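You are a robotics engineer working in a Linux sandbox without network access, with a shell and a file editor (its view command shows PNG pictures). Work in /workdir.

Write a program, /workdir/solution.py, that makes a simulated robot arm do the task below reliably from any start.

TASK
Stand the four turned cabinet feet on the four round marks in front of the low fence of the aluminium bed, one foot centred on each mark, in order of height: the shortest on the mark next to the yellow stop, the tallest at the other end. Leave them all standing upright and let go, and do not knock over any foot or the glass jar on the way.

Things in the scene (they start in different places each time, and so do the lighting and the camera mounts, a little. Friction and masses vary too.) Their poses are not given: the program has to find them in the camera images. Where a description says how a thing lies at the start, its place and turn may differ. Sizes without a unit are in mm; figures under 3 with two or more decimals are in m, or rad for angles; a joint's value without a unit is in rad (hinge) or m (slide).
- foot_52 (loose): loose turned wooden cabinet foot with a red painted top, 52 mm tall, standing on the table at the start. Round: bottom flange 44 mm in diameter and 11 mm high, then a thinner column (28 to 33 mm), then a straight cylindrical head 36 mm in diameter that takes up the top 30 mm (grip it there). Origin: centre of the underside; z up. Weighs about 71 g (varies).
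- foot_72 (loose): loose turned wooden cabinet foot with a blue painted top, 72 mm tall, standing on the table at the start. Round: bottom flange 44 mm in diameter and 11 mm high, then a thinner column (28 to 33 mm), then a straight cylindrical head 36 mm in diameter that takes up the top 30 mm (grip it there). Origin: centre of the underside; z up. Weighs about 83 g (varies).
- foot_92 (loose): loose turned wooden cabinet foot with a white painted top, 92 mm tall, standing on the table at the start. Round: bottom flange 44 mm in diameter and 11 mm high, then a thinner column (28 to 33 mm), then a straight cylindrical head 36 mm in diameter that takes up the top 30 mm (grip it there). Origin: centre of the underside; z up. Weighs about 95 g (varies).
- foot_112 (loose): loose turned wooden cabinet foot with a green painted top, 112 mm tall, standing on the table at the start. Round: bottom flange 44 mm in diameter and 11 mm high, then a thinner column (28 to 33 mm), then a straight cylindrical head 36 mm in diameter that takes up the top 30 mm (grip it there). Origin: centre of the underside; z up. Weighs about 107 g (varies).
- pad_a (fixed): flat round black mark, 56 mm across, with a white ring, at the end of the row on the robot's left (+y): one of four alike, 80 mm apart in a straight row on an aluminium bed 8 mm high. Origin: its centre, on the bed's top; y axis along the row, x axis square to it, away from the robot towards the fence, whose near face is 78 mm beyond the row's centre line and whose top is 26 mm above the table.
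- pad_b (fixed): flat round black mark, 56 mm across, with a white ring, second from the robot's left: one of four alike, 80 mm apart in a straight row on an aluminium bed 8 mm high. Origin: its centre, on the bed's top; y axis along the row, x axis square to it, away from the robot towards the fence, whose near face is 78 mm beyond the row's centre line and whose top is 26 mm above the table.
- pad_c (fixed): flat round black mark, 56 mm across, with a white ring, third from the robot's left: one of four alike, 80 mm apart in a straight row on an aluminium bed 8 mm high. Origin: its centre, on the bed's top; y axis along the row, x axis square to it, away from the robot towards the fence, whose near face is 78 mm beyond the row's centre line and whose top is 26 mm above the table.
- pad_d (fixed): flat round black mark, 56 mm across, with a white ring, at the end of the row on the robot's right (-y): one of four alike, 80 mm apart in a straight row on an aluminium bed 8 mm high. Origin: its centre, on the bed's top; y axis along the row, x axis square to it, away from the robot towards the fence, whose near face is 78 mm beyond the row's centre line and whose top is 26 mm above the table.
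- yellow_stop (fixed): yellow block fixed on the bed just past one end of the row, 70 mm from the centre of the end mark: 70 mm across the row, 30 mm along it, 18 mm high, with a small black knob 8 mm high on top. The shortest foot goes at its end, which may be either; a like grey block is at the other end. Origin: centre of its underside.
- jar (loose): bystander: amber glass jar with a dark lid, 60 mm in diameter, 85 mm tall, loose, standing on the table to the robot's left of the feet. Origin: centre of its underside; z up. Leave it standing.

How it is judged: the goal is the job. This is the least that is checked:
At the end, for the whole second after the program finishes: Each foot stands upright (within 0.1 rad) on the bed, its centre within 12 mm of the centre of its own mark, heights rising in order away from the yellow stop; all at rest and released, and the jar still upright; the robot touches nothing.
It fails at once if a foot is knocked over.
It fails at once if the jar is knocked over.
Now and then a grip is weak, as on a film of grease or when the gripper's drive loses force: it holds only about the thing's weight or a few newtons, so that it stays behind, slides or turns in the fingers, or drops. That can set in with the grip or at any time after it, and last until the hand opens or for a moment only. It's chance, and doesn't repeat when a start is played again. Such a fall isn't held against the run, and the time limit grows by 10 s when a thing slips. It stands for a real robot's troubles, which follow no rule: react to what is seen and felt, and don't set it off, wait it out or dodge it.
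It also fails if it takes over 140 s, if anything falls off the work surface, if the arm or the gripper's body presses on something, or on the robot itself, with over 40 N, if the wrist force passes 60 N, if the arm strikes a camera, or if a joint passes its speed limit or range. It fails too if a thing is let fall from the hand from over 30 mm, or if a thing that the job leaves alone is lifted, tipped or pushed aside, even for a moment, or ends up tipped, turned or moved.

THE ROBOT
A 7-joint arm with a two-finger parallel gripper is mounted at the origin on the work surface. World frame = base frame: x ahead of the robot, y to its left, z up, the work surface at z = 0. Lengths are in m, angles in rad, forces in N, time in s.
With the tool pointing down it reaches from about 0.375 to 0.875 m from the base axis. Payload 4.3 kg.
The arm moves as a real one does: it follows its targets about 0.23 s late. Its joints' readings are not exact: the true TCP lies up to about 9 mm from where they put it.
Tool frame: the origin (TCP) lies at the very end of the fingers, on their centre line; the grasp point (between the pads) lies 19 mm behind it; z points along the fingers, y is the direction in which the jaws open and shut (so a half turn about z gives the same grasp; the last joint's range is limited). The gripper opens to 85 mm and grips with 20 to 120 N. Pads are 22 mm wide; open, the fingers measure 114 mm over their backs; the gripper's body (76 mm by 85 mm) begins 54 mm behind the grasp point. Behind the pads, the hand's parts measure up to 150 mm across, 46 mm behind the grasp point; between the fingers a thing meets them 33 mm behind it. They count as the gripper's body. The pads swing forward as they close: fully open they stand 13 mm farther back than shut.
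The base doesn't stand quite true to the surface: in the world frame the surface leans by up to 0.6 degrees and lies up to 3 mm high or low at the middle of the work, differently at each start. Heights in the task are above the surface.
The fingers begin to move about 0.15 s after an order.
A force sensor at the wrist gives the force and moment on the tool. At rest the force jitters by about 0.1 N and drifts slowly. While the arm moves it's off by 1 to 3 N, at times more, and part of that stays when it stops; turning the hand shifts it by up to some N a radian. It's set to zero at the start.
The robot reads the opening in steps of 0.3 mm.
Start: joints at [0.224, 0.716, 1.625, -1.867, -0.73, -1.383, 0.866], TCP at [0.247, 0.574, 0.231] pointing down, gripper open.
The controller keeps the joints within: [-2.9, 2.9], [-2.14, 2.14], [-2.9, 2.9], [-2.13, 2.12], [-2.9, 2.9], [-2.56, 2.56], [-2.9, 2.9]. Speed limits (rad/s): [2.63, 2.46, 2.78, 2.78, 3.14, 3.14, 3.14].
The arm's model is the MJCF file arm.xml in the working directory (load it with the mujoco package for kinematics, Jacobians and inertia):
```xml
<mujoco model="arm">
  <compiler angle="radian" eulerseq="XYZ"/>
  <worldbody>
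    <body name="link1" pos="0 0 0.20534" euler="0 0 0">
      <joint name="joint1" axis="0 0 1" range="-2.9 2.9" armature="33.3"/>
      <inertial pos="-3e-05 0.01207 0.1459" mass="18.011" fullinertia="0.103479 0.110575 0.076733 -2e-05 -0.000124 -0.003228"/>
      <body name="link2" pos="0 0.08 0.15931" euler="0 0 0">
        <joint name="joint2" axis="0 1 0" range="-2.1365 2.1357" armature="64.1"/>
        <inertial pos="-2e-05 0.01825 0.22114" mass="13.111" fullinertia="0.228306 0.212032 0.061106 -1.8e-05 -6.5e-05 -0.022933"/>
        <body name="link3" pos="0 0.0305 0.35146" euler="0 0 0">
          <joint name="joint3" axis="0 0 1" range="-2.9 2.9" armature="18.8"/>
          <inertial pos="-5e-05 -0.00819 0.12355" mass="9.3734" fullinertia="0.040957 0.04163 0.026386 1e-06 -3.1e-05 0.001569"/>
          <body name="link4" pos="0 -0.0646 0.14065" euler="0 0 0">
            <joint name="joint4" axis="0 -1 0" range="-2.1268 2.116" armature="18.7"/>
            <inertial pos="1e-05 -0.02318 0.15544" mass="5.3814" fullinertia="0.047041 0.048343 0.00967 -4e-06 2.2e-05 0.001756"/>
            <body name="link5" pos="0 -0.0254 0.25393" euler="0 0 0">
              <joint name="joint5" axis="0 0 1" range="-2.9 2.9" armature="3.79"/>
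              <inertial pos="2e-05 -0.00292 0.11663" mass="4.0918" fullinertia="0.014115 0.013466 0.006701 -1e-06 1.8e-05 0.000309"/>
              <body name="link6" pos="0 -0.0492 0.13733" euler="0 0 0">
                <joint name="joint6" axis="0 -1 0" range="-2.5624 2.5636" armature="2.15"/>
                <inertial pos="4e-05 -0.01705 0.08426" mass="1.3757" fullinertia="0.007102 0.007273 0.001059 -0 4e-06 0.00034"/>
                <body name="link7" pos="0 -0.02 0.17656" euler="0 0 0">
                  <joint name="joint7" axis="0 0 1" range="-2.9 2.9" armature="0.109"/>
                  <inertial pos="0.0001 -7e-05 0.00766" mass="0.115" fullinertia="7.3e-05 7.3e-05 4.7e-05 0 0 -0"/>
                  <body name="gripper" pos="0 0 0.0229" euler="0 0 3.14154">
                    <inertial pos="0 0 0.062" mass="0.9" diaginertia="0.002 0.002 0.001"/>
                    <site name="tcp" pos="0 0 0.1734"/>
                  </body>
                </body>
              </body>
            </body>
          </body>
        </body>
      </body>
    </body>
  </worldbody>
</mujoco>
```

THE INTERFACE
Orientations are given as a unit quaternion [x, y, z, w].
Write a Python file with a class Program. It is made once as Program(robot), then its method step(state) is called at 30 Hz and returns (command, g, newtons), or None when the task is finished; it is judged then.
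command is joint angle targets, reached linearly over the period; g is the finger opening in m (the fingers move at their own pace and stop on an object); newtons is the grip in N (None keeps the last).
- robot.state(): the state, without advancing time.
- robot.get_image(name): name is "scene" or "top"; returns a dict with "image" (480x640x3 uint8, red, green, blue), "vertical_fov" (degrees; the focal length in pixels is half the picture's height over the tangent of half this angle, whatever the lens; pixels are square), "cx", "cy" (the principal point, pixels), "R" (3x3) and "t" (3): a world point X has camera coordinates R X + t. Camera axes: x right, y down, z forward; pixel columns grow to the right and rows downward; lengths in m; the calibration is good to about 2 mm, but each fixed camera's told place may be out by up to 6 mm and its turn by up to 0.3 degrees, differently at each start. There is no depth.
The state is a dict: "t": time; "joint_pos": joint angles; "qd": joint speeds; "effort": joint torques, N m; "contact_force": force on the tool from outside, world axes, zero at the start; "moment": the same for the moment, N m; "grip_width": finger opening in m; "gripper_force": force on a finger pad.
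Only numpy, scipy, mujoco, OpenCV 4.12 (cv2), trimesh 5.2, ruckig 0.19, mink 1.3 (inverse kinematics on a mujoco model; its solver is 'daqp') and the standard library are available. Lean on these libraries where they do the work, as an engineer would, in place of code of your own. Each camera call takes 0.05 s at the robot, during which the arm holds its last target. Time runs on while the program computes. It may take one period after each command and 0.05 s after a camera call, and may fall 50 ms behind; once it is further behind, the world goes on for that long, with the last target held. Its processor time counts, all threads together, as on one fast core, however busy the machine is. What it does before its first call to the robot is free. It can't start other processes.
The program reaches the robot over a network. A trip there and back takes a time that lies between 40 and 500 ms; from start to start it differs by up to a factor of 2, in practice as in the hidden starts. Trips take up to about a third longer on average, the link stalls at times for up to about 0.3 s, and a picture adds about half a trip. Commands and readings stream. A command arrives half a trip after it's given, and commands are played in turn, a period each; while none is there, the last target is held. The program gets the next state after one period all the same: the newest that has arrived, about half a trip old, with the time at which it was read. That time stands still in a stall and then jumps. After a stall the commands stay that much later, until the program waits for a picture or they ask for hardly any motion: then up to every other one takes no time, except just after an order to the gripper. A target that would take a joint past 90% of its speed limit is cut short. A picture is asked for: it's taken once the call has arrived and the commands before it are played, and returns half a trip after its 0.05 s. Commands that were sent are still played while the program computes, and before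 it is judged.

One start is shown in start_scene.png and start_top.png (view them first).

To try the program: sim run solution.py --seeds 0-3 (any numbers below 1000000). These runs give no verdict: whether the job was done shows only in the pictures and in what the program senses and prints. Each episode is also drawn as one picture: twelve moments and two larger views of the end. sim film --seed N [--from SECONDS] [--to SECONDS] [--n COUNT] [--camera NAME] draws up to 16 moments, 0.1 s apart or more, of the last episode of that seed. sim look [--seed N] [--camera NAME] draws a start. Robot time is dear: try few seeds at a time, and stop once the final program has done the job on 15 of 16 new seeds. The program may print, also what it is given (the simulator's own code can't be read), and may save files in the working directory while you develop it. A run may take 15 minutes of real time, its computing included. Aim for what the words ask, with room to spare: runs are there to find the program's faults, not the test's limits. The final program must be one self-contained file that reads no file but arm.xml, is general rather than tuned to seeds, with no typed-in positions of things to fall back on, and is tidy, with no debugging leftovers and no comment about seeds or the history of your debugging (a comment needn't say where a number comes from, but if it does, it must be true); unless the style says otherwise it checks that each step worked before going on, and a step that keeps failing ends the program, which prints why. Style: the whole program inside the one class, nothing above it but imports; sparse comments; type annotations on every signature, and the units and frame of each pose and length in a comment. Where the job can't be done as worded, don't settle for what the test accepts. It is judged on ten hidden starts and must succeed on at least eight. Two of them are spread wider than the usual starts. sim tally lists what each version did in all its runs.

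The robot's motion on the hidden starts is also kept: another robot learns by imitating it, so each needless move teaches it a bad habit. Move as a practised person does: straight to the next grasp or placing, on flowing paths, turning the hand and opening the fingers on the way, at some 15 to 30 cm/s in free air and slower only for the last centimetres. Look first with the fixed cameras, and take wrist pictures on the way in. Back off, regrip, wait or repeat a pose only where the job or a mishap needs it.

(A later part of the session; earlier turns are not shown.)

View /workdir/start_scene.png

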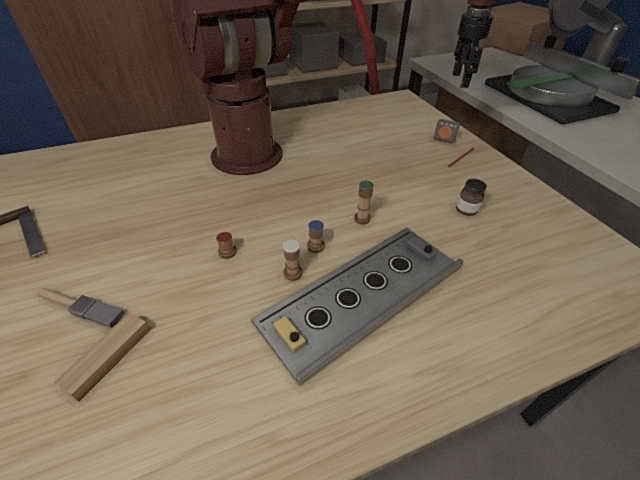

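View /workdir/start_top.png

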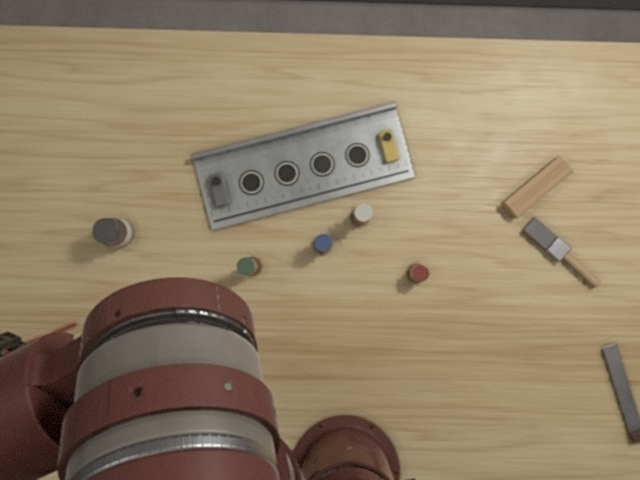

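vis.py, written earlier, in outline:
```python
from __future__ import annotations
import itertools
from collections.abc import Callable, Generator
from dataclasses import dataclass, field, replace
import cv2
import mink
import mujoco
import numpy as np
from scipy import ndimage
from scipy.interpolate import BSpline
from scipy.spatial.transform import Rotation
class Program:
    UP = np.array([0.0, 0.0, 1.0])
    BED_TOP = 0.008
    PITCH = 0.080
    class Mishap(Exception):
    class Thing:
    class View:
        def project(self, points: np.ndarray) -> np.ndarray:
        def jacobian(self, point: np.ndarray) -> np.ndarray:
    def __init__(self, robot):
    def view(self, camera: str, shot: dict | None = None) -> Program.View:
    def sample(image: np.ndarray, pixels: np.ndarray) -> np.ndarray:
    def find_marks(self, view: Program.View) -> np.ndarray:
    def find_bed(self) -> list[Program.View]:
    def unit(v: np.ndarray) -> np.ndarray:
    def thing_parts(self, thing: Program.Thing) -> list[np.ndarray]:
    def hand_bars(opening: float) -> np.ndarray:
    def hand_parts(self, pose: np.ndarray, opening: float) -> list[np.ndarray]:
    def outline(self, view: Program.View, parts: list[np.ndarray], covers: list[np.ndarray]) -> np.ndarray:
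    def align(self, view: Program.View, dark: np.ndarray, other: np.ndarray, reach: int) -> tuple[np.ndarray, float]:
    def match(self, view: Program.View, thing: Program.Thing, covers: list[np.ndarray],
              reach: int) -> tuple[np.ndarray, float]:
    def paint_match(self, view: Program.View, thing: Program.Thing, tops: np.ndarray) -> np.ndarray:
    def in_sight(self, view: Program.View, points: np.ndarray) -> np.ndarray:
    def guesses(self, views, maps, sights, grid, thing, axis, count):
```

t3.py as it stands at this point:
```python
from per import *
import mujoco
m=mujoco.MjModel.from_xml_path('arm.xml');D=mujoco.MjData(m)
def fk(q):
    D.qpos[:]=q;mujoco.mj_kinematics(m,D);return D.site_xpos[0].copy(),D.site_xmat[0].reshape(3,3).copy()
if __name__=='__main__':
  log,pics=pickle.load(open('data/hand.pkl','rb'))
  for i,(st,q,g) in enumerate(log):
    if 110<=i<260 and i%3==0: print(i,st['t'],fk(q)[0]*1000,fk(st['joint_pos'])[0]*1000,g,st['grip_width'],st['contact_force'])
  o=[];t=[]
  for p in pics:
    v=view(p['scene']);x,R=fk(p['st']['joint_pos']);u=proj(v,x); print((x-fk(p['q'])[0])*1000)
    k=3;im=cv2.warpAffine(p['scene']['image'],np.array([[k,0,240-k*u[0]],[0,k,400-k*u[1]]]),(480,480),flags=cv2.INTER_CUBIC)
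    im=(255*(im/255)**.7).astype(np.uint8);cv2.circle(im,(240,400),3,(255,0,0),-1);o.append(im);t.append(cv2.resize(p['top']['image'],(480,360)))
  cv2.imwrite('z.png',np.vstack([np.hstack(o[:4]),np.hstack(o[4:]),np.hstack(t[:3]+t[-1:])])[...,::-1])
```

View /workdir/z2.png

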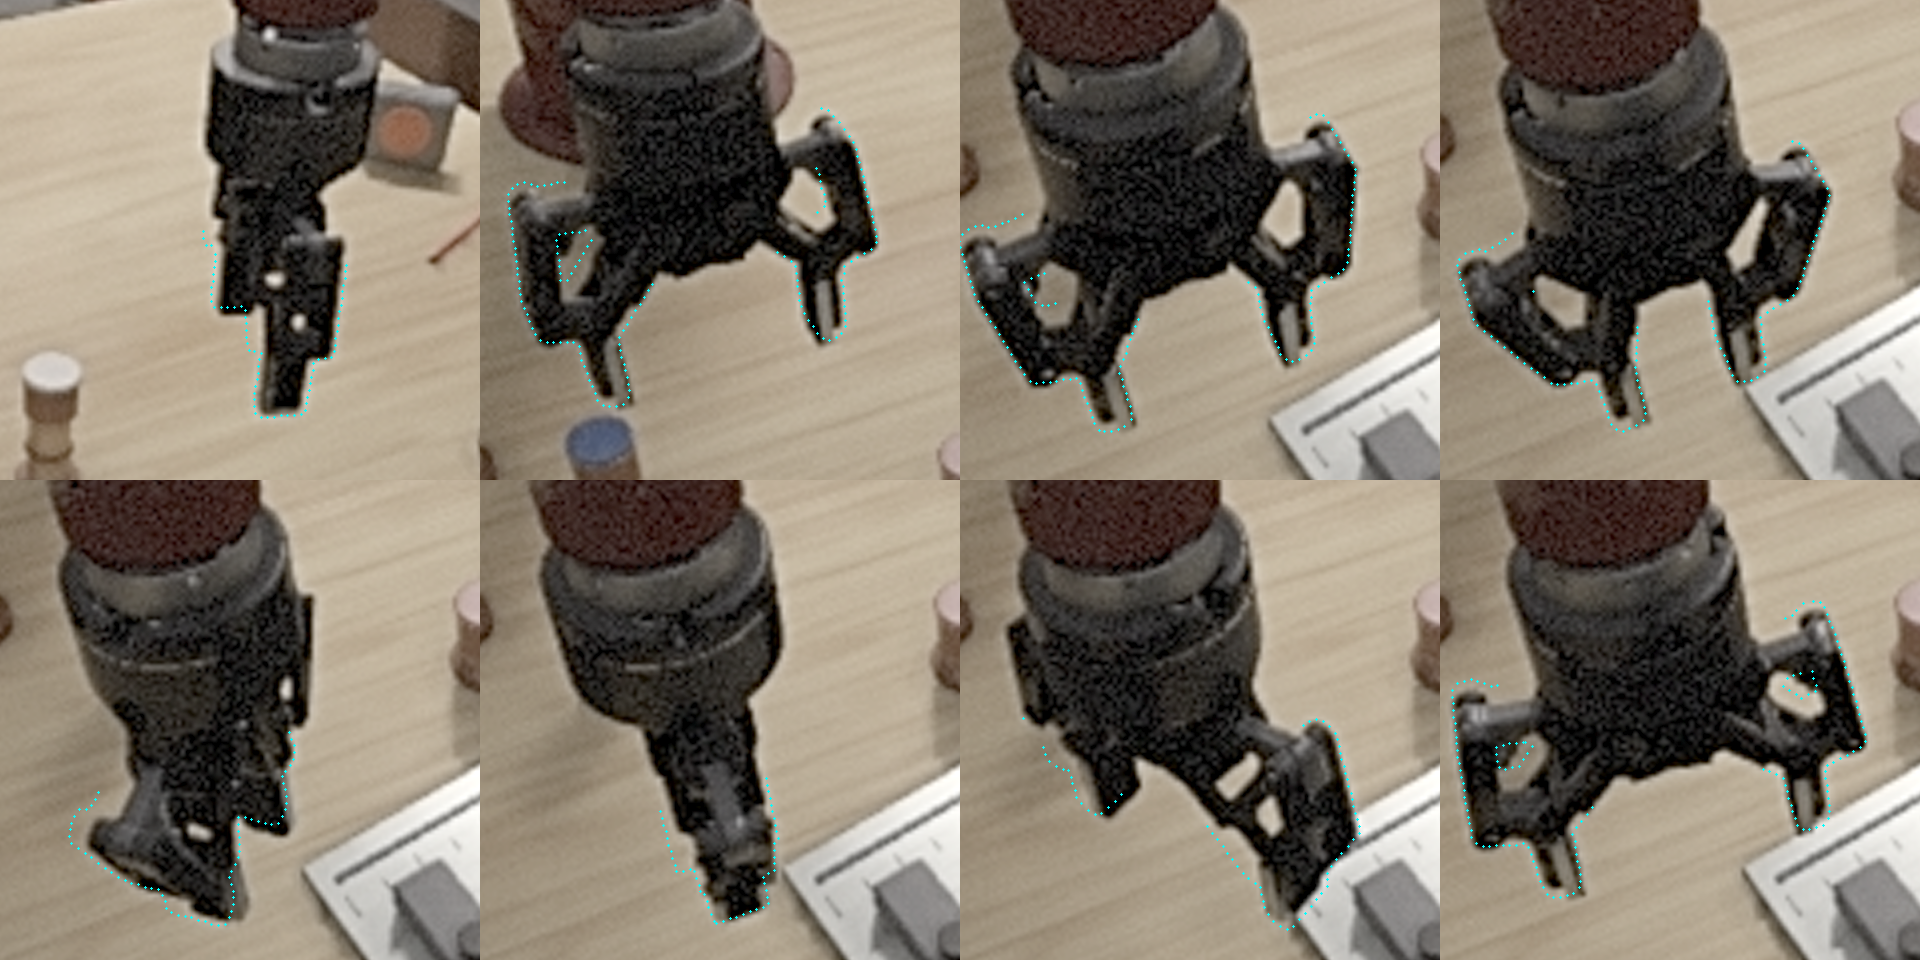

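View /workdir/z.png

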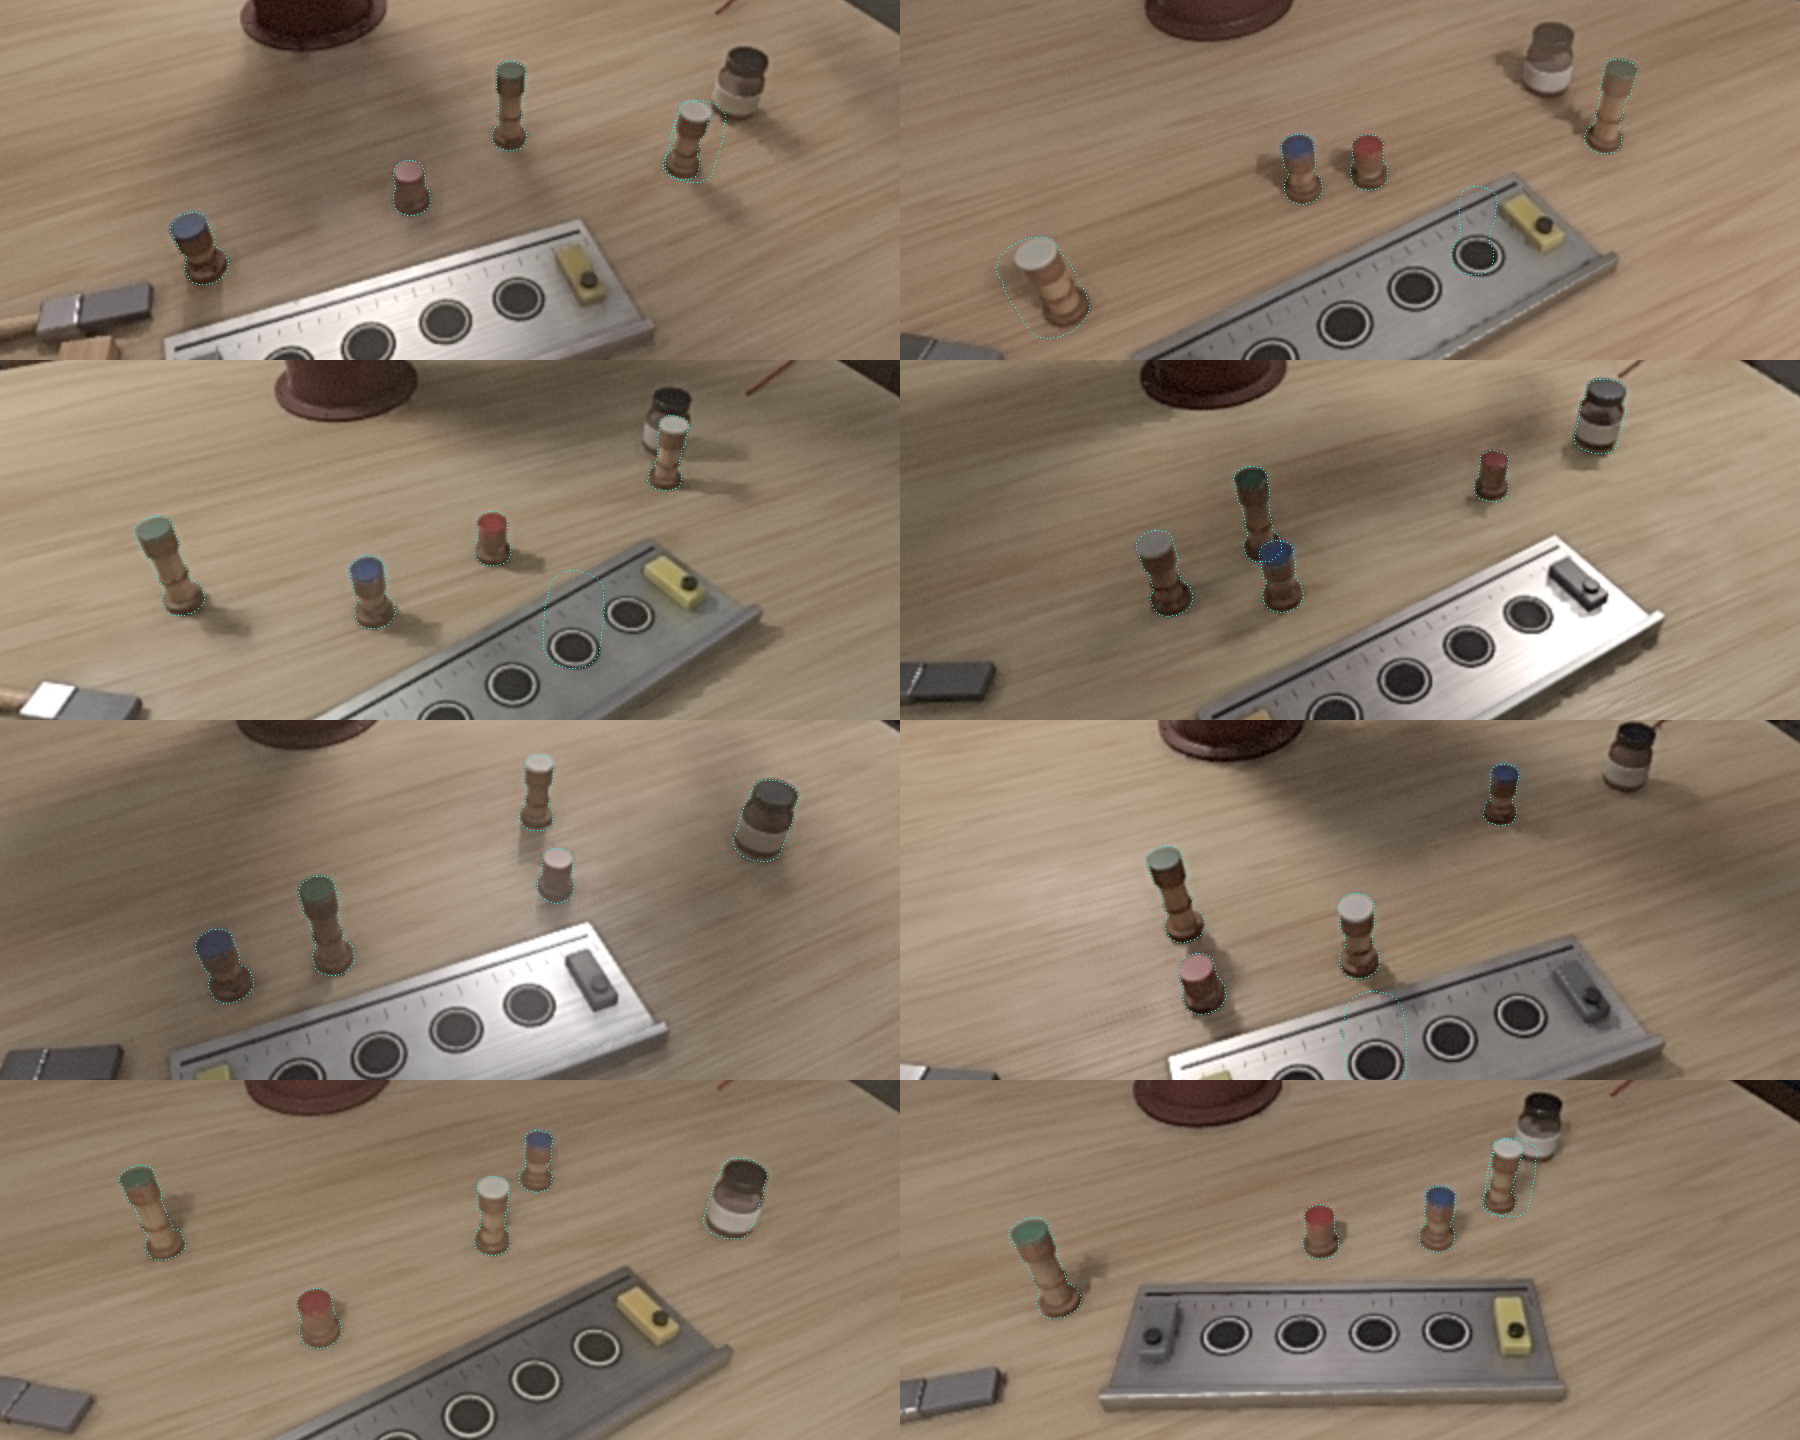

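```bash
cd /workdir; cat > t5.py <<'E'
import pickle,cv2,numpy as np,time
from vis import *
from t3 import fk
np.set_printoptions(precision=2,suppress=True,linewidth=200)
log,pics=pickle.load(open('data/hand.pkl','rb')); P=Program(None)
x0=dict(pr=6,px=11,pl=37.5,py=-1,sr=5,sx=18,fr=6,fx=13,cr=6,cx=10,dr=5,dx=7,fy=18,fz=6.5,kl=31.7,ka=58,dz=107,ox=0.,oy=1.,oz=0.)
def bars(o):
    p={k:v/1e3 for k,v in X.items()}
    lean = np.arcsin((o / 2 - 0.0057) / 0.0575)
    y, z = o / 2 + 0.0075, 0.0575 * np.cos(lean) - 0.1017
    k = (0.0306 + p['kl'] * np.cos(p['ka']*10 - lean), -0.1077 + p['kl'] * np.sin(p['ka']*10 - lean))
    return np.array([(y, z, y+p['py'], z + p['pl'], p['pr'], p['px']),(0.0132, -0.1017, y, z, p['sr'], p['sx']),(y, z, y + p['fy'], z - p['fz'], p['fr'], p['fx']),
       (y + p['fy'], z - p['fz'], *k, p['cr'], p['cx']),(*k, 0.0306, -p['dz'], p['dr'], p['dx']),(0, -0.102, 0.028, -0.102, 0.014, 0.03),(0, -0.145, 0, -0.3, 0.0425, 0.038)])
P.hand_bars=bars
V=[P.view('scene',p['scene']) for p in pics]
def lines():
  for p,v in zip(pics,V):
    x,Rm=fk(p['st']['joint_pos']);T=np.eye(4);T[:3,:3]=Rm;T[:3,3]=x+np.array([X['ox'],X['oy'],X['oz']])/1e3
    parts=P.hand_parts(T,p['st']['grip_width']); yield v,x,P.outline(v,parts[:-4],parts[-4:])
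def f(): return np.mean([P.align(v,L,L[:0],0)[1] for v,x,L in lines()])-sum((X[k]-x0[k])**2 for k in X)*1e-4
X=dict(x0);b=f()
for st in (2,1,1,1,.5,.5):
  for k in X:
    for s in (st,-st):
      X[k]+=s;c=f()
      if c>b:b=c;break
      X[k]-=s
print(b,X);o=[]
for v,x,L in lines():
    sh,sc=P.align(v,L,L[:0],12);print(sh,sc)
    u=v.project(x);k=4;im=cv2.warpAffine(v.image,np.array([[k,0,240-k*u[0]],[0,k,380-k*u[1]]]),(480,480),flags=cv2.INTER_CUBIC);im=(255*(im/255)**.7).astype(np.uint8)
    for q in L: cv2.circle(im,tuple(np.rint((q[:2]+sh-u)*k+[240,380]).astype(int)),1,(0,255,255),-1)
    o.append(im)
cv2.imwrite('z2.png',np.vstack([np.hstack(o[:4]),np.hstack(o[4:])])[...,::-1])
E
OMP_NUM_THREADS=1 python t5.py
```

View /workdir/z2.png

```text
0.6985933428049087 {'pr': 6.0, 'px': 9.0, 'pl': 38.5, 'py': -3.0, 'sr': 2.0, 'sx': 15.0, 'fr': 2.5, 'fx': 10.5, 'cr': 6.0, 'cx': 12.0, 'dr': 3.5, 'dx': 7.0, 'fy': 18.0, 'fz': 6.5, 'kl': 31.700000000000003, 'ka': 61.0, 'dz': 105.0, 'ox': 3.0, 'oy': 2.5, 'oz': 0.0}
[ 1.25 -0.5 ] 0.7249401211738586
[-0.5  1. ] 0.6663106679916382
[-0.75  1.25] 0.6979051232337952
[-0.5   1.25] 0.7041391134262085
[-1.    1.25] 0.7288564443588257
[0.   0.75] 0.6859827637672424
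[-0.5   1.25] 0.685780942440033
[1.   0.75] 0.6823859214782715
```

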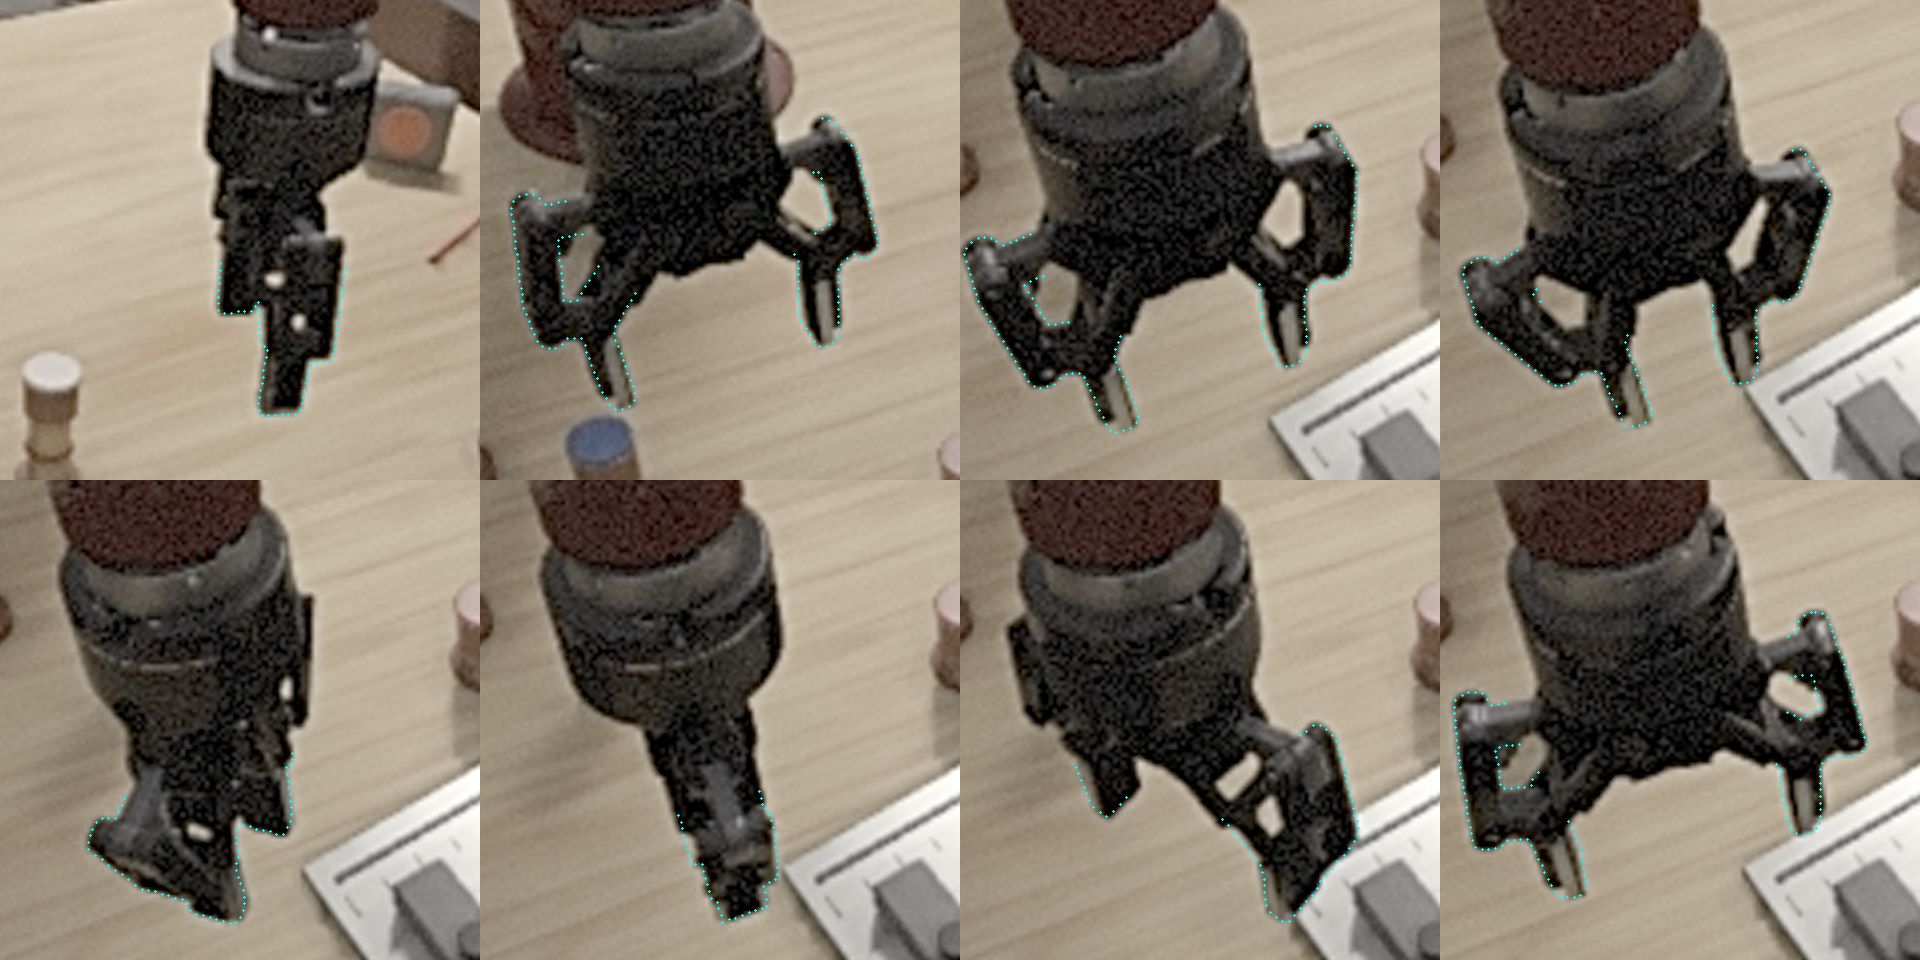

